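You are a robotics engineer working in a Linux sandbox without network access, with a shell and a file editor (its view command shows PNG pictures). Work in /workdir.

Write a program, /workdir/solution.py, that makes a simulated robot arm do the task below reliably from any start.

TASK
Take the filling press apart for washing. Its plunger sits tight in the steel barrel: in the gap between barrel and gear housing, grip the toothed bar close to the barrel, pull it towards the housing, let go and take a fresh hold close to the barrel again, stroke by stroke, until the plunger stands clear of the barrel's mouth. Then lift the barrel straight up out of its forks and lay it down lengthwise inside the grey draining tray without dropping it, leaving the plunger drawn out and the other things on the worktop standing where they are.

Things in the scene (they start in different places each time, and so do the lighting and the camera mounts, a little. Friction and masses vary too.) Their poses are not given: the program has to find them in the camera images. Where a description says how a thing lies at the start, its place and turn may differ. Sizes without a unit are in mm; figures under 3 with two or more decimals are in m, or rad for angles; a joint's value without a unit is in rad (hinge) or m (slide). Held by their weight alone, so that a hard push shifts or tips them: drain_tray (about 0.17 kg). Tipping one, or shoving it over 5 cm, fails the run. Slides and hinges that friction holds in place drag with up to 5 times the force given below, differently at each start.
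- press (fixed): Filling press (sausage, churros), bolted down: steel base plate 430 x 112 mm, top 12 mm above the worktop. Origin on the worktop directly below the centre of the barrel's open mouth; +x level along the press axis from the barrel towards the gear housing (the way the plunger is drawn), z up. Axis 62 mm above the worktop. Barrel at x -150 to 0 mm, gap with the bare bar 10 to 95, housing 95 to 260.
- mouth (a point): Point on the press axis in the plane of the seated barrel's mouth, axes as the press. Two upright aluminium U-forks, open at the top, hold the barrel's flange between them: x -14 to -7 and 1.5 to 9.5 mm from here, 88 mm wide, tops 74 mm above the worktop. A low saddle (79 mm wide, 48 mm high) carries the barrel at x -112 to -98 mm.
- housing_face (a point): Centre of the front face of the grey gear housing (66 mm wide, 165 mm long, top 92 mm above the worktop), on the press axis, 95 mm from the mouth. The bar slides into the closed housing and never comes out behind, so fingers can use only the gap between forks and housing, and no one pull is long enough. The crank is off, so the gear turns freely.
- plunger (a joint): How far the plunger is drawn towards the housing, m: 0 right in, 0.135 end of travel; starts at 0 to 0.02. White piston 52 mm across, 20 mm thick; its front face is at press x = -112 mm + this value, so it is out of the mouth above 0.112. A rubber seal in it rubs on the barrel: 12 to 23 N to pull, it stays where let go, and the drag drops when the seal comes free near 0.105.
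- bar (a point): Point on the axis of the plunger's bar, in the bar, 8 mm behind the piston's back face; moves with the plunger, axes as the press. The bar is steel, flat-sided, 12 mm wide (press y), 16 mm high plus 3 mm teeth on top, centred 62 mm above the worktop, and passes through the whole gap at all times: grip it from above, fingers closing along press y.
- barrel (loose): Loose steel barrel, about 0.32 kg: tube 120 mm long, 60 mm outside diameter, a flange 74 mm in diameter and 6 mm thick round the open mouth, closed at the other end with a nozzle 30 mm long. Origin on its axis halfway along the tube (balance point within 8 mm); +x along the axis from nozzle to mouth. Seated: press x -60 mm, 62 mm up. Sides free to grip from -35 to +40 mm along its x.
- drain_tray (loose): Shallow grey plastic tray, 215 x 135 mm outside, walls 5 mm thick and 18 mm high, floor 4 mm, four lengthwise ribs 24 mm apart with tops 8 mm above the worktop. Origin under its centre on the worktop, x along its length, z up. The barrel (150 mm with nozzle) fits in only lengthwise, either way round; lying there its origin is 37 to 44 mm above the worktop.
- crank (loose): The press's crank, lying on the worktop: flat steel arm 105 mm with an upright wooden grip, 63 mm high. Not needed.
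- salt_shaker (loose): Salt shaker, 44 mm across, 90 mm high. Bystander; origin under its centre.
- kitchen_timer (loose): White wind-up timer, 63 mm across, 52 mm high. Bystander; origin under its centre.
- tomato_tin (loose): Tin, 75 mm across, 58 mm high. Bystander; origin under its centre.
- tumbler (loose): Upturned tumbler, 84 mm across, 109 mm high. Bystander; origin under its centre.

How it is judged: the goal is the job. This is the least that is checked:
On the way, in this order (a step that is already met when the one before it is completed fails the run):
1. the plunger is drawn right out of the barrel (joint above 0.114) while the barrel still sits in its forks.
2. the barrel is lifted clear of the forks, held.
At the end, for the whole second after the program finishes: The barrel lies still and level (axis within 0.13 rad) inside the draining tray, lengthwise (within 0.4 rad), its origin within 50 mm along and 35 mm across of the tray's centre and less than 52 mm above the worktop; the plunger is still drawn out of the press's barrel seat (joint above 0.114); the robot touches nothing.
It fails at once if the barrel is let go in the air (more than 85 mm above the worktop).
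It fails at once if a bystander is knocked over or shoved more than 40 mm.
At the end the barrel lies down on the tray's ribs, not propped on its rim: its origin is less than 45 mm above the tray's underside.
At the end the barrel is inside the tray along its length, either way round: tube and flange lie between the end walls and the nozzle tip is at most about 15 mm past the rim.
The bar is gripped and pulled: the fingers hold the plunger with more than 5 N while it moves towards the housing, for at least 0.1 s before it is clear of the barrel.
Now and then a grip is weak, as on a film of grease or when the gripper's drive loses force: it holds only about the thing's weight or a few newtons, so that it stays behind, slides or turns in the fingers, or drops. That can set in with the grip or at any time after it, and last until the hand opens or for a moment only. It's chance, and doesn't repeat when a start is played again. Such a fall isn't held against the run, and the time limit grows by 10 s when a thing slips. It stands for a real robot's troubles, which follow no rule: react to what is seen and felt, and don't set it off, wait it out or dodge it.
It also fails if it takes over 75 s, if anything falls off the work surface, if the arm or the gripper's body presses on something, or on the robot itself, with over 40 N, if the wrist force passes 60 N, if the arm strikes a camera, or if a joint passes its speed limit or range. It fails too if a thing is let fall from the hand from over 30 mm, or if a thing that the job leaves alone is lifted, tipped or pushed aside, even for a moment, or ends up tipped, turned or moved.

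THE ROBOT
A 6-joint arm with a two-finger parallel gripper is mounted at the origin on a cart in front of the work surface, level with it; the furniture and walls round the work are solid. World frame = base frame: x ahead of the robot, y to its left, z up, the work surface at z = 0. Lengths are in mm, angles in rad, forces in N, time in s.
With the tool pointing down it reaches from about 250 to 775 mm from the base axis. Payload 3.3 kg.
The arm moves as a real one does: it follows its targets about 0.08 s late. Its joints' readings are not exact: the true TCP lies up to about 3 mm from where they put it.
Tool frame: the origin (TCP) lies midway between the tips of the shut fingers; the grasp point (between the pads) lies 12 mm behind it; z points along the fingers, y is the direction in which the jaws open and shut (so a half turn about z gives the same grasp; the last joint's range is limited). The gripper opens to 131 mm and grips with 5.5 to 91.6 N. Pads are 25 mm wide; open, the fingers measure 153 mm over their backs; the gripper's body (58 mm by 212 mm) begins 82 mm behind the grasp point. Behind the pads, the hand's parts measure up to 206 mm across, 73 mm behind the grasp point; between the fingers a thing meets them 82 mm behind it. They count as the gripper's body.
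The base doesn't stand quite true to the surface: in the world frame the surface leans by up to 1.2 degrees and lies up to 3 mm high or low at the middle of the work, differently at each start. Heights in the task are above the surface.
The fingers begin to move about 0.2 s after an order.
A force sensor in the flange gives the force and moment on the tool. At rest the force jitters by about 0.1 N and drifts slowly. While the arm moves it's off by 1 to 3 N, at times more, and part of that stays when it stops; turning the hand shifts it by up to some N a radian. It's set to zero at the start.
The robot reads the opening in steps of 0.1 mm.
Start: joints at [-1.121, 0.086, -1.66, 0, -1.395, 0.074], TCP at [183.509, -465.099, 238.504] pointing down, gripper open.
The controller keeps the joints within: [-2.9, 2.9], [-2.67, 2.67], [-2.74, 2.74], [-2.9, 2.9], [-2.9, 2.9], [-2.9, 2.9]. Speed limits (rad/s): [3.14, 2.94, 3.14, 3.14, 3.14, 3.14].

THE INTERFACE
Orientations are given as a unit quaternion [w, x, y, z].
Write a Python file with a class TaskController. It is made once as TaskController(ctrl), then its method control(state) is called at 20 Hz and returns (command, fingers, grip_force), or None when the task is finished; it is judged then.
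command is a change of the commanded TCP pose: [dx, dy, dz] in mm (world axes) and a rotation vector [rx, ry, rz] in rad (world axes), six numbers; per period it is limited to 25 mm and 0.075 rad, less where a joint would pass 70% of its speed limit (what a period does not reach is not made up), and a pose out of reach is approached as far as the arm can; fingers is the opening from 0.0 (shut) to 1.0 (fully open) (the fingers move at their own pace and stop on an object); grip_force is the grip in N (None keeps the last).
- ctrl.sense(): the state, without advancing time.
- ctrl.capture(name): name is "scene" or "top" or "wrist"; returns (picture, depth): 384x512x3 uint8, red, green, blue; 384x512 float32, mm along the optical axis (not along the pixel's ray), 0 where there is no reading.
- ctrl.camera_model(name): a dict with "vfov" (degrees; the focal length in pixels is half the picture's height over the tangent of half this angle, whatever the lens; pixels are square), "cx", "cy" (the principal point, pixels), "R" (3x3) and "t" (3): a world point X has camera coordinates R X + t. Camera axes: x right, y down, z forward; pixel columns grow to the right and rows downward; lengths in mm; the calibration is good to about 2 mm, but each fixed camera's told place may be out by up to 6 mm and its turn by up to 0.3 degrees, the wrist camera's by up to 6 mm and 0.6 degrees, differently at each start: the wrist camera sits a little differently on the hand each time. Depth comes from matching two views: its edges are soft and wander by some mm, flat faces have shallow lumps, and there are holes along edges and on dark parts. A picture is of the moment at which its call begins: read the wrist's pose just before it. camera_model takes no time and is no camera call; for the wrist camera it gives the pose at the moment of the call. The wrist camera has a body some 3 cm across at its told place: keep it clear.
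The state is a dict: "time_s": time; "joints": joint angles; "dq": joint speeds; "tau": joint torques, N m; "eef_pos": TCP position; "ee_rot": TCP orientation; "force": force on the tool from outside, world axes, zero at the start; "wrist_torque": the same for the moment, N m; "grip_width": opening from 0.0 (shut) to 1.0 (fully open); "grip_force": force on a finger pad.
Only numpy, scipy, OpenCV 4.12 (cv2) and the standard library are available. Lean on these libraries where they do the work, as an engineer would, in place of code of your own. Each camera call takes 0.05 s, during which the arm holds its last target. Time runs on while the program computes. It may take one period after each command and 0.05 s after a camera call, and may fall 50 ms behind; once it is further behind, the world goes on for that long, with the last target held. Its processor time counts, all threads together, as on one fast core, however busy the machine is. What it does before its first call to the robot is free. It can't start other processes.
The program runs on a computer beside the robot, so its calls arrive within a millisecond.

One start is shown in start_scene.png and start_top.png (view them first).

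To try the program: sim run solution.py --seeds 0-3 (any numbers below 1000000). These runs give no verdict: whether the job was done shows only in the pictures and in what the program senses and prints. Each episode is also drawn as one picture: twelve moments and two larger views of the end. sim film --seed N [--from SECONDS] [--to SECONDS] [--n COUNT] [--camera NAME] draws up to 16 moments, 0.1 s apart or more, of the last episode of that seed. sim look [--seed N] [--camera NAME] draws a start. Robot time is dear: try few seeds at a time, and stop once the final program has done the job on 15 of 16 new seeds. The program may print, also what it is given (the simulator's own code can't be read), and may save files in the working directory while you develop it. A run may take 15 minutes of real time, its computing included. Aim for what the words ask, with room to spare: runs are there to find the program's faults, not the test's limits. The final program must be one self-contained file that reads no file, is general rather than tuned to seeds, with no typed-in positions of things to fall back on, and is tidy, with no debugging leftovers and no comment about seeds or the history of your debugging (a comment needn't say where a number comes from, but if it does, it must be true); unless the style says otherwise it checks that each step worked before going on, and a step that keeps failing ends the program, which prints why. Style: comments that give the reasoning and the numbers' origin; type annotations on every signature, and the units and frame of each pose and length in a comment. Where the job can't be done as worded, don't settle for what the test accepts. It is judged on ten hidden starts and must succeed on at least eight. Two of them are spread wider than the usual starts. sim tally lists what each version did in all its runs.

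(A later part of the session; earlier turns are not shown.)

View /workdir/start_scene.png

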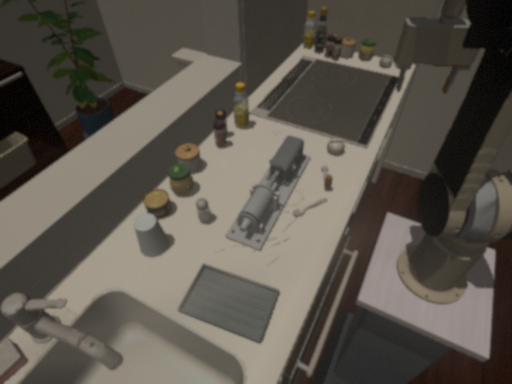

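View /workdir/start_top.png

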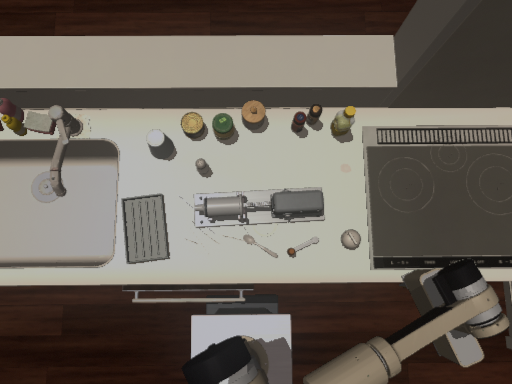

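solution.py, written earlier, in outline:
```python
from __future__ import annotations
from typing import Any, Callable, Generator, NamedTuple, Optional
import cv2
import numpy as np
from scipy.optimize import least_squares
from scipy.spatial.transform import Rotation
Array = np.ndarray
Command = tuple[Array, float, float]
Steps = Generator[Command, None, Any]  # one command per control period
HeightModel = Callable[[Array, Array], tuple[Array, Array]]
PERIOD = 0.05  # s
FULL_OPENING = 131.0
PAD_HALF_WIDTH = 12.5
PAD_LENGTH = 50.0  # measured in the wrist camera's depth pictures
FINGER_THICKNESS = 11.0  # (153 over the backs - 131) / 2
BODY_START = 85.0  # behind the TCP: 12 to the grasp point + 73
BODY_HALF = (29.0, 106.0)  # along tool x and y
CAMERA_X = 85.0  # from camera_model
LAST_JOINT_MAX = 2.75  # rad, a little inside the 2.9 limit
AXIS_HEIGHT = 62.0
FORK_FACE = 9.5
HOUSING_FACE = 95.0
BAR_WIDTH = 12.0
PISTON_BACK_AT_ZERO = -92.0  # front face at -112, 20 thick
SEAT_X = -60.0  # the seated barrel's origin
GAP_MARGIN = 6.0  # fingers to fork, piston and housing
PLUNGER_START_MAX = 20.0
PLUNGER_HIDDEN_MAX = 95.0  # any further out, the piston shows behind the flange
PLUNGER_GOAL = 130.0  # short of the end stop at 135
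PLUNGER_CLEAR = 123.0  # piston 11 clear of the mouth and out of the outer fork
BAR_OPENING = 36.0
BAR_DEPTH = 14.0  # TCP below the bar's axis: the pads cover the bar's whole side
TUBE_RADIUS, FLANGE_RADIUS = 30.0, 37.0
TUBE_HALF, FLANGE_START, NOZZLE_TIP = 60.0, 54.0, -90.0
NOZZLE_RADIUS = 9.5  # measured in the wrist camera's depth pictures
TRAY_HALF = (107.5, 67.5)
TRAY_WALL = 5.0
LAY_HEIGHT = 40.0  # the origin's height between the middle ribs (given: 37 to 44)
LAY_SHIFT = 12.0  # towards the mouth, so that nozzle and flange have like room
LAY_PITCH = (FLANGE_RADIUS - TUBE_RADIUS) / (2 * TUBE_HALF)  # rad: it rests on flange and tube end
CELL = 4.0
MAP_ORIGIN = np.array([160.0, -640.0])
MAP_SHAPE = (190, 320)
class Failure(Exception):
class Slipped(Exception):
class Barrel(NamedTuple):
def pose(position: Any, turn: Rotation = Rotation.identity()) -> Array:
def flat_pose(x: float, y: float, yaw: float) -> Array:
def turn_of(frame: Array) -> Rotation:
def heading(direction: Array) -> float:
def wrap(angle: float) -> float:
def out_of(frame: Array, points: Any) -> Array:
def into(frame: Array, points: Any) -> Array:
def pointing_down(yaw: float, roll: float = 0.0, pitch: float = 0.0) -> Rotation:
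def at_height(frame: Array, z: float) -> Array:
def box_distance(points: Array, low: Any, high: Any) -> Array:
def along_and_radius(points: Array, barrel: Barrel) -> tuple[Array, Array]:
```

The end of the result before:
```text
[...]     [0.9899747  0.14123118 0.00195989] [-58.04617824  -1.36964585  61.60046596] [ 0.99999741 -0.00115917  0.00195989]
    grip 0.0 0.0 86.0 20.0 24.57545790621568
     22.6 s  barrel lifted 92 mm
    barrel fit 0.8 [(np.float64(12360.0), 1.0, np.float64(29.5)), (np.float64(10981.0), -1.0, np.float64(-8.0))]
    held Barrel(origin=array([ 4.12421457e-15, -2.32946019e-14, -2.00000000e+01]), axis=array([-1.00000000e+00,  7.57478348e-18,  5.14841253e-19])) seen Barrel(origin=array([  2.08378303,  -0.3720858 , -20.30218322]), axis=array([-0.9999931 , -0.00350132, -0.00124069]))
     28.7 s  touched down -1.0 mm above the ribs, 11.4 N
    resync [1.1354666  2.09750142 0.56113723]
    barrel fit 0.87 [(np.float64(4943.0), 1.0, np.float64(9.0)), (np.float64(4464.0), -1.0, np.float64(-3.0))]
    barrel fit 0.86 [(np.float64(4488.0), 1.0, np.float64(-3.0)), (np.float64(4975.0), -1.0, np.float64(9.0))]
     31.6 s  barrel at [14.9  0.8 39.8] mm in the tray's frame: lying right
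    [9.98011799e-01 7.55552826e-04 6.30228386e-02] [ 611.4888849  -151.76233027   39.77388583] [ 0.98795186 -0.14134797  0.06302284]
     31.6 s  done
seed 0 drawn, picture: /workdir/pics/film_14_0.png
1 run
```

```bash
cd /workdir; cat > t2.py <<'E'
import solution as s, pickle, numpy as np, time, cv2
cv2.setNumThreads(1)
def th(x,y):
    o=np.maximum(abs(x)-107.5,abs(y)-67.5)
    return np.where(o<-2.5,5.5,0)+9*np.exp(-((o+2.5)/4)**2), o<15
for i in range(12):
  D=pickle.load(open(f'data/d{i}.pkl','rb'))
  for cam in('top','scene'):
    P=s.back_project(D[cam]['d'],D[cam]['m'],45.);P=s.into(s.plane_frame(s.fit_worktop(P)),P);P=P[(P[:,0]>250)&(abs(P[:,1])<640)&(P[:,2]<300)]
    H=s.height_map(P);out=[]
    for model,rad,Hc,yaws in((th,150,np.clip(H,-20,30),np.arange(-90,90,4)),(s.press_heights,280,np.clip(H,0,110),np.arange(-180,180,8))):
        half=int(rad/4);a,b=np.mgrid[-half:half+1,-half:half+1]*4.;pad=cv2.copyMakeBorder(Hc,half,half,half,half,cv2.BORDER_CONSTANT,value=-20);R=[];t0=time.time()
        for y in np.radians(yaws):
            T,M=model(np.cos(y)*a+np.sin(y)*b,np.cos(y)*b-np.sin(y)*a)
            r=cv2.matchTemplate(pad,T.astype(np.float32),cv2.TM_CCOEFF_NORMED,mask=M.astype(np.float32));R.append(np.nan_to_num(r,nan=0,posinf=0,neginf=0))
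        R=np.array(R);k=np.unravel_index(R.argmax(),R.shape);m=R.max(0);m[max(0,k[1]-12):k[1]+12,max(0,k[2]-12):k[2]+12]=0
        out.append((160+4*int(k[1]),-640+4*int(k[2]),int(yaws[k[0]]),round(float(R.max()),2),round(float(m.max()),2),round(time.time()-t0,2)))
    print(i,cam,out)
E
python3 t2.py
```

```bash
cd /workdir; cat > lg.py <<'E'
import pickle,sys,numpy as np
np.set_printoptions(suppress=True,linewidth=200)
L,S=pickle.load(open(sys.argv[4] if len(sys.argv)>4 else 'last.pkl','rb'));P=S['press'][2];Pi=np.linalg.inv(P)
for st,t,m,f in L[::int(sys.argv[3])]:
    if float(sys.argv[1])<st['time_s']<float(sys.argv[2]): print(round(st['time_s'],2),(Pi@t)[:3,3].round(1),(Pi@m)[:3,3].round(1),(f@P[:3,:3]).round(1),round(st['grip_width']*131,1),round(st['grip_force'],1))
E
python3 lg.py 6 17.5 2; python3 lg.py 20.3 29.5 3
```

```text
0 top [(400, -572, -2, 0.46, 0.45, 0.57), (484, -28, -84, 0.86, 0.7, 0.79)]
0 scene [(488, 296, 10, 0.66, 0.46, 0.54), (468, -24, -84, 0.82, 0.67, 0.79)]
1 top [(428, 204, -6, 0.48, 0.44, 0.57), (600, -84, -92, 0.87, 0.66, 0.81)]
1 scene [(436, 192, -6, 0.59, 0.47, 0.56), (600, -88, -92, 0.81, 0.67, 0.88)]
2 top [(532, 268, -2, 0.48, 0.46, 0.54), (592, -100, -116, 0.81, 0.69, 0.82)]
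2 scene [(524, 272, -2, 0.6, 0.49, 0.57), (568, -84, -108, 0.72, 0.66, 0.82)]
3 top [(500, 248, -2, 0.45, 0.44, 0.58), (484, -16, -92, 0.84, 0.7, 0.83)]
3 scene [(504, 252, -2, 0.56, 0.45, 0.54), (484, -8, -92, 0.83, 0.72, 0.79)]
4 top [(404, 320, -2, 0.52, 0.48, 0.64), (532, 32, -76, 0.8, 0.73, 0.81)]
4 scene [(404, 316, -2, 0.68, 0.49, 0.57), (524, 28, -68, 0.75, 0.68, 0.94)]
5 top [(356, -532, -86, 0.48, 0.45, 0.54), (668, -132, -84, 0.85, 0.69, 0.79)]
5 scene [(552, 320, -2, 0.64, 0.45, 0.54), (668, -124, -84, 0.81, 0.67, 0.79)]
6 top [(404, 200, -14, 0.56, 0.46, 0.57), (532, -84, -76, 0.89, 0.69, 0.79)]
6 scene [(408, 204, -14, 0.59, 0.47, 0.59), (528, -72, -76, 0.85, 0.66, 0.95)]
7 top [(512, 180, -6, 0.47, 0.46, 0.54), (548, -84, -100, 0.86, 0.69, 0.79)]
7 scene [(508, 184, -6, 0.48, 0.47, 0.53), (532, -80, -100, 0.79, 0.71, 0.83)]
8 top [(476, 244, -10, 0.5, 0.45, 0.59), (452, -4, -84, 0.88, 0.71, 0.8)]
8 scene [(484, 248, -10, 0.59, 0.47, 0.55), (452, -4, -84, 0.84, 0.71, 0.83)]
9 top [(432, 188, -14, 0.53, 0.46, 0.62), (536, -108, -84, 0.87, 0.68, 0.88)]
9 scene [(420, 192, -14, 0.63, 0.47, 0.53), (520, -100, -84, 0.85, 0.65, 0.79)]
10 top [(436, 240, 2, 0.45, 0.44, 0.53), (588, -116, -108, 0.79, 0.71, 0.81)]
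10 scene [(436, 244, 2, 0.64, 0.48, 0.53), (576, -108, -108, 0.74, 0.65, 0.84)]
11 top [(468, 176, 6, 0.51, 0.43, 0.55), (560, -76, -84, 0.83, 0.71, 0.78)]
11 scene [(472, 176, 6, 0.56, 0.46, 0.54), (560, -72, -84, 0.8, 0.71, 0.79)]
```

```text
Traceback (most recent call last):
  File "/workdir/lg.py", line 3, in <module>
    L,S=pickle.load(open(sys.argv[4] if len(sys.argv)>4 else 'last.pkl','rb'));P=S['press'][2];Pi=np.linalg.inv(P)
        ~~~~~~~~~~~^^^^^^^^^^^^^^^^^^^^^^^^^^^^^^^^^^^^^^^^^^^^^^^^^^^^^^^^^^^
ModuleNotFoundError: No module named 'program'
Traceback (most recent call last):
  File "/workdir/lg.py", line 3, in <module>
    L,S=pickle.load(open(sys.argv[4] if len(sys.argv)>4 else 'last.pkl','rb'));P=S['press'][2];Pi=np.linalg.inv(P)
        ~~~~~~~~~~~^^^^^^^^^^^^^^^^^^^^^^^^^^^^^^^^^^^^^^^^^^^^^^^^^^^^^^^^^^^
ModuleNotFoundError: No module named 'program'
```

```bash
cd /workdir; cat > t2.py <<'E'
import solution as s, pickle, numpy as np, time, cv2
cv2.setNumThreads(1)
for i in range(12):
  D=pickle.load(open(f'data/d{i}.pkl','rb'));out=[]
  for cam in('top','scene'):
    P=s.back_project(D[cam]['d'],D[cam]['m'],45.);P=s.into(s.plane_frame(s.fit_worktop(P)),P);P=P[(P[:,0]>250)&(abs(P[:,1])<640)&(P[:,2]<300)]
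    H=s.height_map(P);Hc=np.where((H>-6)&(H<26),H,0).astype(np.float32);yaws=np.arange(-90,90,3)
    half=int(140/4);a,b=np.mgrid[-half:half+1,-half:half+1]*4.;R=[];t0=time.time()
    for w in np.radians(yaws):
        x,y=np.cos(w)*a+np.sin(w)*b,np.cos(w)*b-np.sin(w)*a;rs=[]
        for ac,al in((x-105,abs(y)<55),(-x-105,abs(y)<55),(y-65,abs(x)<95),(-y-65,abs(x)<95)):
            on=al&(abs(ac)<3);off=al&(abs(abs(ac)-12)<4)
            rs.append(cv2.filter2D(Hc,-1,on/on.sum()-off/off.sum()))
        R.append(np.min(rs,0))
    R=np.array(R);k=np.unravel_index(R.argmax(),R.shape);m=R.max(0);m[max(0,k[1]-12):k[1]+12,max(0,k[2]-12):k[2]+12]=0
    out.append((160+4*int(k[1]),-640+4*int(k[2]),int(yaws[k[0]]),round(float(R.max()),2),round(float(m.max()),2),round(time.time()-t0,2)))
  print(i,out)
E
python3 t2.py; sed -i '1a import solution; sys.modules["program"]=solution' lg.py; python3 lg.py 6 17.5 2; python3 lg.py 20.3 29.5 3
```

```text
0 [(496, 296, 9, 4.99, 1.73, 0.68), (488, 296, 9, 8.87, 1.49, 0.67)]
1 [(428, 204, -6, 5.97, 1.82, 0.71), (436, 192, -3, 8.16, 2.02, 0.66)]
2 [(532, 268, 0, 4.53, 2.35, 0.66), (524, 272, 0, 8.36, 2.18, 0.66)]
3 [(500, 248, 0, 6.11, 2.87, 0.67), (504, 252, 0, 9.16, 1.96, 0.68)]
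4 [(404, 320, -3, 4.92, 1.86, 0.71), (404, 316, 0, 9.43, 1.89, 0.68)]
5 [(552, 320, -3, 5.9, 2.45, 0.68), (552, 316, 0, 9.05, 1.62, 0.69)]
6 [(404, 200, -12, 6.14, 1.95, 0.71), (408, 204, -15, 8.43, 1.41, 0.71)]
7 [(512, 180, -9, 6.02, 2.1, 0.72), (508, 180, -6, 7.26, 2.77, 0.68)]
8 [(476, 244, -9, 6.08, 2.16, 0.85), (484, 248, -9, 8.23, 1.61, 0.87)]
9 [(428, 188, -12, 4.89, 2.1, 0.86), (420, 192, -15, 7.66, 1.62, 0.78)]
10 [(436, 240, 3, 5.4, 2.07, 0.73), (432, 240, 0, 7.84, 2.68, 0.75)]
11 [(464, 176, 6, 4.65, 1.79, 0.76), (472, 176, 3, 7.82, 1.68, 0.76)]
6.05 [52.2  0.  55.1] [52.1 -0.3 61.9] [ 8.4 -4.2 -0.1] 36.0 0.0
6.15 [52.3  0.  48.9] [52.1 -0.6 52.2] [ 8.2 -4.2 -0.1] 36.0 0.0
6.25 [50.9 -0.  48. ] [52.2 -0.7 47.7] [ 8.6 -4.5 -0.6] 36.0 0.0
6.35 [42.7  0.  48. ] [50.3 -0.9 46.8] [ 9.8 -4.4  0.5] 36.0 0.0
6.45 [32.8  0.  48. ] [41.6 -1.2 46.2] [ 8.5 -4.3 -0.4] 36.0 0.0
6.55 [28. -0. 48.] [31.5 -1.  47. ] [ 8.1 -5.3 -0.3] 36.0 0.0
6.65 [28. -0. 48.] [27.6 -0.3 48.1] [ 8.1 -3.9 -0.1] 36.0 0.0
6.75 [28. -0. 48.] [27.5 -0.2 48.2] [ 8.2 -3.9  0.1] 36.0 0.0
6.85 [28. -0. 48.] [27.6 -0.2 48.2] [ 8.4 -4.  -0. ] 36.0 0.0
6.95 [28. -0. 48.] [27.6 -0.2 48.2] [ 8.2 -4.3 -0. ] 36.0 0.0
7.05 [28. -0. 48.] [27.6 -0.2 48.2] [ 8.4 -4.1 -0.1] 36.0 0.0
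7.15 [28. -0. 48.] [27.6 -0.2 48.2] [ 8.3 -4.3 -0.4] 21.5 0.0
7.25 [28. -0. 48.] [27.5 -0.9 48.1] [ 12.5 -13.7   4.7] 12.1 12.0
7.35 [28.  -0.5 48.3] [27.5 -0.9 48.1] [ 12.8 -11.7   4. ] 11.7 74.9
7.45 [28.  -0.9 48.3] [27.5 -0.9 48.1] [15.3 -5.1 -6.6] 11.7 74.9
7.55 [29. -1. 48.] [27.5 -0.9 48.1] [12.1 -5.5 -3.2] 11.7 74.9
7.65 [31.6 -1.1 47.8] [27.7 -0.9 48.1] [ 0.3 -3.4  1.4] 11.8 75.0
7.75 [35.6 -1.  47.9] [29.8 -0.9 48.1] [-3.5  1.2  1.2] 11.8 75.0
7.85 [40.6 -0.6 47.6] [32.9 -0.9 48.2] [ -4.    4.6 -11.3] 11.8 75.0
7.95 [46.2 -0.2 47.2] [38.  -0.8 48.1] [ -4.2 -10.1   7.8] 11.7 75.0
8.05 [52.2 -0.6 47.6] [43.9 -0.8 48.1] [-4.6 -8.2  3.4] 11.7 75.0
8.15 [58.3 -0.8 47.7] [50.  -0.8 48.2] [-3.7 -5.7 -1.5] 11.7 74.9
8.25 [63.9 -0.9 47.7] [55.9 -0.8 48.2] [-3.2 -5.1 -0.6] 11.7 74.9
8.35 [68.9 -0.9 47.7] [61.4 -0.7 48.2] [-2.9 -5.7  0.5] 11.7 74.9
8.45 [72.9 -1.  47.7] [66.2 -0.7 48.2] [-3.5 -5.3  0.2] 11.7 74.9
8.55 [75.5 -1.1 47.7] [69.9 -0.7 48.2] [-3.1 -4.6 -0.6] 11.7 74.9
8.65 [76.5 -1.1 47.7] [72.1 -0.7 48.2] [-2.  -4.8 -0.4] 11.7 74.9
8.75 [76.5 -1.1 47.7] [72.7 -0.7 48.2] [-2.7 -4.3 -0.4] 11.7 74.9
8.85 [75.8 -1.1 47.6] [72.7 -0.7 48.2] [-2.7 -4.1 -0.5] 11.7 74.9
8.95 [74.5 -1.2 47.6] [72.7 -0.7 48.2] [-2.7 -4.5 -0.4] 11.7 74.9
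9.05 [73.8 -1.2 47.6] [72.7 -0.7 48.2] [-0.1 -6.3  0.6] 12.0 30.0
9.15 [73.8 -1.2 47.6] [72.8 -0.7 48.2] [-0.3 -6.3  0.7] 12.0 30.0
9.25 [73.8 -1.2 47.6] [73.4 -0.8 48.3] [ 7.9 -4.2 -0.6] 17.0 0.0
9.35 [73.8 -1.2 47.6] [74.2 -0.9 48.4] [ 8.1 -3.9 -0.2] 32.6 0.0
9.45 [73.8 -1.2 47.6] [74.3 -0.9 48.4] [ 8.  -4.2 -0.2] 35.6 0.0
9.55 [74.5 -0.9 47.7] [74.5 -0.8 48.7] [ 8.1 -4.  -0.1] 36.0 0.0
9.65 [76.5  0.  48. ] [74.8 -0.1 48.7] [ 8.8 -4.2  0.2] 36.0 0.0
9.75 [76.5  0.  48. ] [75.4  1.1 48.7] [ 8.8 -4.1 -0.1] 36.0 0.0
9.9 [75.5  0.  48. ] [75.7  0.8 48.5] [ 8.5 -4.4  0. ] 36.0 0.0
10.0 [68.9 -0.  48. ] [75.3  0.9 48.5] [ 9.4 -4.4 -0.1] 36.0 0.0
10.1 [58.3 -0.  48. ] [68.7  0.6 47.8] [ 9.5 -3.2  0.2] 36.0 0.0
10.2 [46.2  0.  48. ] [56.4 -1.  47.4] [ 8.  -4.6 -0.9] 36.0 0.0
10.3 [35.6  0.  48. ] [43.4 -1.5 48. ] [ 8.7 -4.2  0.5] 36.0 0.0
10.4 [29. -0. 48.] [33.3 -0.6 48.6] [ 7.2 -4.4  0.2] 36.0 0.0
10.5 [28. -0. 48.] [28.2 -0.2 48.8] [ 7.7 -4.   0.4] 36.0 0.0
10.6 [28. -0. 48.] [27.8  0.  48.7] [ 8.6 -4.   0.2] 36.0 0.0
10.7 [28. -0. 48.] [27.8  0.1 48.7] [ 8.5 -3.9  0. ] 36.0 0.0
10.8 [28. -0. 48.] [27.9  0.2 48.7] [ 8.5 -4.3 -0. ] 36.0 0.0
10.9 [28. -0. 48.] [27.8  0.2 48.7] [ 8.4 -4.1  0.3] 36.0 0.0
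11.0 [28. -0. 48.] [27.9  0.3 48.7] [ 8.5 -4.  -0.2] 31.0 0.0
11.1 [28. -0. 48.] [27.8 -0.8 48.6] [ 12.2 -36.1  19.4] 12.1 13.6
11.2 [28.  -0.1 48.4] [27.8 -0.9 48.6] [11.5 -8.9 15.5] 11.7 74.9
11.3 [28.  -0.4 49.2] [27.8 -0.9 48.7] [13.2 -7.7  0.9] 11.7 74.9
11.4 [28.2 -0.6 49.1] [27.8 -0.9 48.7] [11.2 -7.  -2.6] 11.7 74.9
11.5 [30.1 -0.7 49. ] [27.8 -0.9 48.6] [ 4.  -4.5  0.5] 11.7 74.9
11.6 [33.4 -0.6 49.2] [28.3 -1.  48.6] [-3.5  0.1 10.6] 11.8 74.9
11.7 [38.  -0.3 49.5] [31.2 -0.9 48.7] [ -3.1   5.7 -15.6] 11.8 74.9
11.8 [43.3  0.4 48.5] [35.4 -0.9 48.7] [-4.1  0.7 -7.7] 11.7 74.9
11.9 [49.2  0.4 48.5] [41.1 -0.8 48.6] [-3.5 -8.8  6.2] 11.7 74.9
12.0 [55.3  0.2 48.8] [47.1 -0.8 48.7] [-3.3 -6.9  0.6] 11.7 74.9
12.1 [61.2  0.1 48.8] [53.1 -0.8 48.7] [-3.8 -5.6 -1. ] 11.7 74.9
12.2 [66.5  0.  48.7] [58.9 -0.8 48.7] [-3.4 -5.5  0.8] 11.7 74.9
12.3 [71.1 -0.  48.8] [64.  -0.8 48.7] [-3.9 -5.9  0. ] 11.7 74.9
12.4 [74.4 -0.1 48.8] [68.3 -0.7 48.7] [-3.6 -6.1 -0.2] 11.7 74.9
12.5 [76.3 -0.2 48.8] [71.3 -0.8 48.7] [-3.2 -4.8  0.3] 11.7 74.9
12.6 [76.5 -0.2 48.8] [72.7 -0.7 48.7] [-2.8 -4.4  0. ] 11.7 74.9
12.7 [76.5 -0.2 48.8] [72.8 -0.7 48.7] [-2.8 -4.1 -0.9] 11.7 74.9
12.8 [75.2 -0.2 48.7] [72.8 -0.8 48.7] [-2.9 -4.2 -0.7] 11.7 74.9
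12.9 [73.8 -0.2 48.7] [72.8 -0.8 48.7] [-3.  -4.3 -0.7] 11.7 74.9
13.0 [73.8 -0.2 48.7] [72.9 -0.8 48.7] [ 0.3 -6.3  0.5] 12.0 30.0
13.1 [73.8 -0.2 48.7] [72.9 -0.8 48.7] [ 0.2 -6.4  0.4] 12.0 30.0
13.2 [73.8 -0.2 48.7] [74.2 -0.9 48.9] [ 8.4 -4.5  0.1] 26.3 0.0
13.3 [73.8 -0.2 48.7] [74.5 -0.8 49.1] [ 8.5 -4.2 -0.6] 34.9 0.0
13.4 [73.8 -0.2 48.7] [74.9 -0.  49.6] [ 8.1 -4.4  0. ] 35.9 0.0
13.5 [75.8 -0.  48.2] [75.1  0.2 49.6] [ 7.8 -4.7  0. ] 36.0 0.0
13.6 [76.5  0.  48. ] [75.3  0.7 48.8] [ 8.3 -4.3 -0.2] 36.0 0.0
13.7 [76.5  0.  48. ] [75.4  0.8 48.3] [ 8.5 -3.9 -0.2] 36.0 0.0
13.85 [72.9 -0.  48. ] [75.4  0.5 48.2] [ 8.3 -4.1 -0. ] 36.0 0.0
13.95 [63.9  0.  48. ] [72.7  1.1 48.2] [ 9.6 -5.   0.5] 36.0 0.0
14.05 [52.2  0.  48. ] [62.7  0.1 47.7] [ 8.3 -4.4 -0.1] 36.0 0.0
14.15 [40.6 -0.  48. ] [49.6 -1.4 47.8] [ 7.  -4.6 -0.2] 36.0 0.0
14.25 [31.6  0.  48. ] [37.8 -0.9 48.3] [ 8.2 -3.8 -0.2] 36.0 0.0
14.35 [28. -0. 48.] [29.9 -0.3 48.7] [ 7.6 -3.9 -0. ] 36.0 0.0
14.45 [28. -0. 48.] [27.8 -0.1 48.7] [ 8.5 -4.2 -0.2] 36.0 0.0
14.55 [28. -0. 48.] [27.8  0.1 48.7] [ 8.8 -4.3  0. ] 36.0 0.0
14.65 [28. -0. 48.] [27.8  0.2 48.7] [ 8.9 -4.3 -0.1] 36.0 0.0
14.75 [28. -0. 48.] [27.8  0.2 48.7] [ 8.9 -4.4 -0. ] 36.0 0.0
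14.85 [28. -0. 48.] [27.8  0.3 48.8] [ 9.  -4.2 -0. ] 36.0 0.0
14.95 [28. -0. 48.] [27.8  0.3 48.7] [ 8.8 -4.2 -0.2] 21.5 0.0
15.05 [28. -0. 48.] [27.8 -0.9 48.6] [11.  -9.7 14.9] 12.1 12.0
15.15 [28.  -0.3 48.9] [27.8 -0.9 48.6] [11.4 -8.6 10.4] 11.7 75.0
15.25 [28.  -0.5 49.2] [27.8 -0.9 48.7] [13.1 -6.6 -3.1] 11.7 75.0
15.35 [29.2 -0.6 49.1] [27.8 -1.  48.7] [ 7.5 -4.2 -0. ] 11.7 74.9
15.45 [32.5 -0.5 49.2] [27.9 -1.  48.6] [-3.6 -0.3 11.3] 11.7 74.9
15.55 [37.1 -0.3 49.7] [30.4 -0.9 48.7] [ -2.7   4.7 -13. ] 11.8 74.9
15.65 [42.3  0.4 48.8] [34.6 -0.9 48.7] [  0.2   4.9 -14.2] 11.7 74.9
15.75 [47.6  0.5 48.5] [40.3 -0.8 48.7] [ 0.6 -9.3  6.6] 11.7 74.9
15.85 [52.2  0.2 48.8] [45.6 -0.8 48.7] [ 0.3 -7.9  1.5] 11.7 74.9
15.95 [55.4  0.1 48.8] [49.9 -0.8 48.7] [ 0.3 -3.1 -4.2] 11.7 74.9
16.05 [56.7  0.1 48.7] [52.7 -0.8 48.7] [ 1.6 -7.8  2.7] 11.7 74.9
16.15 [56.7 -0.1 48.8] [53.7 -0.8 48.7] [ 1.3 -5.1 -0.6] 11.7 74.9
16.25 [56.2 -0.1 48.7] [53.7 -0.8 48.7] [ 1.3 -4.9 -0.8] 11.7 74.9
16.35 [55.3 -0.1 48.7] [53.7 -0.8 48.7] [ 1.2 -4.9 -0.6] 11.7 74.9
16.45 [54.9 -0.2 48.7] [53.7 -0.8 48.7] [ 2.3 -6.8  0.6] 12.0 30.0
16.55 [54.9 -0.2 48.7] [53.7 -0.8 48.7] [ 2.  -6.7  0.8] 12.0 30.0
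16.65 [54.9 -0.2 48.7] [54.3 -0.8 48.8] [ 7.8 -4.1 -0.7] 17.0 0.0
16.75 [54.9 -0.2 48.7] [55.1 -0.9 49. ] [ 7.7 -4.5 -0.2] 32.6 0.0
16.85 [54.9 -0.2 48.7] [55.4 -0.1 49.5] [ 8.  -4.1  0.2] 35.6 0.0
16.95 [56.5 -0.2 48.6] [55.7  0.4 49.7] [ 8.6 -4.1 -0.1] 36.0 0.0
17.05 [65.7 -0.1 48.3] [57.8  0.5 49.4] [ 7.2 -3.8  0.4] 36.0 0.0
17.15 [74.9 -0.  48.1] [67.3  0.8 48.9] [ 7.5 -4.5  0.7] 36.0 0.0
17.25 [76.5  0.  48. ] [75.9  0.7 48.3] [ 9.6 -4.5  0.1] 36.0 0.0
17.35 [76.5  0.  48. ] [77.3  0.3 48. ] [ 8.2 -3.9 -0.1] 36.0 0.0
20.35 [-58.   -1.4  61.3] [-57.5  -1.5  71.8] [ 8.4 -4.7 -0.3] 85.9 0.0
20.5 [-58.   -1.4  45.3] [-57.2  -2.1  51.3] [ 8.6 -4.8 -0.7] 85.9 0.0
20.65 [-58.   -1.4  41.6] [-57.3  -2.3  41.3] [ 8.5 -3.9 -0.9] 85.9 0.0
20.8 [-58.   -1.4  41.6] [-57.5  -2.   41.1] [ 8.4 -3.9  0.3] 85.9 0.0
20.95 [-58.   -1.4  41.6] [-57.6  -2.   41.1] [ 8.2 -4.1  0.3] 85.9 0.0
21.1 [-58.   -1.4  41.6] [-57.6  -2.   41.1] [ 8.2 -4.2  0.4] 85.9 0.0
21.25 [-58.   -1.4  41.6] [-57.6  -1.9  41.1] [ 8.1  1.9 -2.7] 60.6 2.3
21.4 [-58.   -1.4  41.6] [-57.7  -1.8  41.3] [ 7.9 -4.  -2.6] 59.4 65.0
21.55 [-58.   -1.4  41.6] [-57.8  -1.7  41.6] [ 7.7 -4.5 -2.8] 59.4 65.0
21.7 [-58.   -1.4  46.3] [-57.8  -1.2  42.6] [ 8.4 -4.6 -3.6] 59.4 65.0
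21.85 [-58.   -1.4  58.4] [-58.   -2.6  50.7] [ 8.7 -3.  -2.8] 59.4 65.0
22.0 [-58.   -1.4  75.3] [-58.2  -1.7  67.2] [ 7.8 -4.4 -2.5] 59.4 65.0
22.15 [-58.   -1.4  94. ] [-58.5  -1.1  86.1] [ 8.1 -4.1 -3.7] 59.4 65.0
22.3 [-58.   -1.4 111.8] [-58.8  -1.  104.8] [ 7.7 -3.6 -3. ] 59.4 65.0
22.45 [-58.   -1.4 125.8] [-59.1  -0.9 120.9] [ 7.8 -4.1 -2.5] 59.4 65.0
22.6 [-58.   -1.4 133.3] [-59.2  -0.9 131.6] [ 8. -5. -2.] 59.4 65.0
22.75 [-56.4  -1.7 133.9] [-58.6  -1.  134.6] [ 7.7 -4.1 -3.4] 59.4 65.0
22.9 [-48.   -3.6 133.9] [-53.2  -1.5 134.8] [ 7.  -4.1 -2.9] 59.4 65.0
23.05 [-33.2  -7.  133.9] [-40.6  -3.3 135.8] [ 7.8 -5.  -1.4] 59.4 65.0
23.2 [-12.5 -11.7 133.9] [-22.2  -9.  134.9] [ 6.9 -5.3 -2.5] 59.4 65.0
23.35 [ 13.3 -17.5 133.9] [  1.3 -15.  134.7] [ 7.2 -3.7 -2.8] 59.4 65.0
23.5 [ 43.6 -24.3 133.9] [ 29.5 -22.  135.1] [ 6.3 -4.2 -3.7] 59.4 65.0
23.65 [ 77.8 -32.1 133.9] [ 61.2 -31.7 135.1] [ 7.9 -5.4 -3.6] 59.4 65.0
23.8 [115.1 -40.5 133.9] [ 96.7 -40.3 135.2] [ 7.1 -2.8 -3.2] 59.4 65.0
23.95 [155.  -49.5 133.9] [135.1 -49.2 135.3] [ 8.9 -2.5 -3.2] 59.4 65.0
24.1 [196.7 -59.  133.9] [175.8 -58.3 135.4] [ 6.5 -4.3 -2.7] 59.4 65.0
24.25 [239.6 -68.7 133.9] [218.3 -67.2 135.4] [ 7.5 -3.1 -2.2] 59.4 65.0
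24.4 [283.1 -78.5 133.9] [262.4 -75.8 135.6] [ 7.8 -4.4 -3. ] 59.4 65.0
24.55 [326.5 -88.3 133.9] [305.8 -85.7 135.7] [ 8.2 -4.1 -2. ] 59.4 65.0
24.7 [369.1 -97.9 133.9] [348.8 -95.4 135.8] [ 7.9 -5.3 -2.9] 59.4 65.0
24.85 [ 410.2 -107.3  133.9] [ 390.7 -104.9  135.9] [ 8.1 -3.9 -3.5] 59.4 65.0
25.0 [ 449.3 -116.1  133.9] [ 430.8 -114.   136. ] [ 8.7 -5.9 -3.1] 59.4 65.0
25.15 [ 485.7 -124.3  133.9] [ 468.6 -122.6  136. ] [ 9.  -5.4 -2.4] 59.4 65.0
25.3 [ 518.6 -131.8  133.9] [ 503.3 -130.4  136.1] [ 8.8 -5.1 -2.2] 59.4 65.0
25.45 [ 547.5 -138.3  133.9] [ 534.2 -137.4  136.1] [ 8.1 -5.  -3. ] 59.4 65.0
25.6 [ 571.7 -143.8  133.9] [ 560.8 -143.4  136.1] [ 9.4 -4.2 -3.3] 59.4 65.0
25.75 [ 590.5 -148.   133.9] [ 582.3 -148.3  136. ] [ 7.8 -5.5 -1.2] 59.4 65.0
25.9 [ 603.2 -150.9  133.9] [ 598.1 -151.8  135.9] [ 8.1 -4.7 -3. ] 59.4 65.0
26.05 [ 609.3 -152.3  133.9] [ 607.5 -153.6  135.6] [ 8.6 -5.3 -2.3] 59.4 65.0
26.2 [ 609.7 -152.4  128.4] [ 609.9 -153.4  134.2] [ 8.2 -5.4 -3.7] 59.4 65.0
26.35 [ 609.7 -152.4  106.1] [ 611.6 -152.5  123. ] [ 9.5 -4.1 -0.5] 59.4 65.0
26.5 [ 609.7 -152.4   79.2] [ 609.9 -153.4   93. ] [ 7.4 -4.8 -2.2] 59.4 65.0
26.65 [ 609.7 -152.4   61.5] [ 609.4 -153.8   67.6] [ 7.3 -4.5 -3.4] 59.4 65.0
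26.8 [ 609.7 -152.4   60. ] [ 609.3 -153.8   58.8] [ 8.4 -4.7 -3. ] 59.4 65.0
26.95 [ 609.7 -152.4   60. ] [ 609.6 -153.8   58.9] [ 8.3 -4.7 -2.3] 59.4 65.0
27.15 [ 610.7 -152.3   50.9] [ 611.1 -153.    58.5] [ 8.2 -4.6 -1.1] 59.4 65.0
27.3 [ 611.8 -152.3   41.8] [ 613.3 -151.9   47.9] [ 8.8 -4.  -4. ] 59.4 65.0
27.45 [ 611.8 -152.3   41.8] [ 611.9 -152.6   41.2] [ 7.7 -4.7 -2.5] 59.4 65.0
27.6 [ 611.8 -152.3   38.8] [ 612.5 -152.3   41. ] [ 7.9 -4.6 -1.9] 59.4 65.0
27.75 [ 611.8 -152.3   35.8] [ 612.5 -152.3   38.8] [ 8.1 -4.9 -2. ] 59.4 65.0
27.9 [ 611.8 -152.3   32.8] [ 612.2 -152.4   35. ] [ 8.3 -4.5 -2.4] 59.4 65.0
28.05 [ 611.8 -152.3   29.8] [ 612.1 -152.5   31.7] [ 7.9 -4.7 -1.9] 59.4 65.0
28.2 [ 611.8 -152.3   26.8] [ 612.1 -152.4   28.7] [ 7.9 -5.  -2.8] 59.4 65.0
28.35 [ 611.8 -152.3   23.8] [ 612.1 -152.4   25.7] [ 7.9 -4.6 -2.4] 59.4 65.0
28.5 [ 611.8 -152.3   20.8] [ 612.1 -152.4   22.6] [ 8.3 -5.  -2.3] 59.4 65.0
28.65 [ 611.8 -152.3   17.8] [ 612.1 -152.4   19.6] [ 8.1 -4.  -2.2] 59.4 65.0
28.8 [ 611.8 -152.3   17.8] [ 612.3 -152.3   18.7] [ 5.4 -4.8 10.6] 59.8 20.0
28.95 [ 611.8 -152.3   17.8] [ 612.3 -152.3   18.7] [ 5.5 -5.1 10.4] 59.8 20.0
29.1 [ 611.8 -152.3   17.8] [ 612.2 -152.3   18.5] [ 7.7 -4.8  0.1] 79.3 0.0
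29.25 [ 611.8 -152.3   17.8] [ 612.3 -152.3   18.5] [ 7.6 -4.9  0.5] 81.9 0.0
29.4 [ 611.8 -152.3   31.1] [ 611.8 -152.6   18.7] [ 9.1 -4.6 -0.8] 82.0 0.0
```

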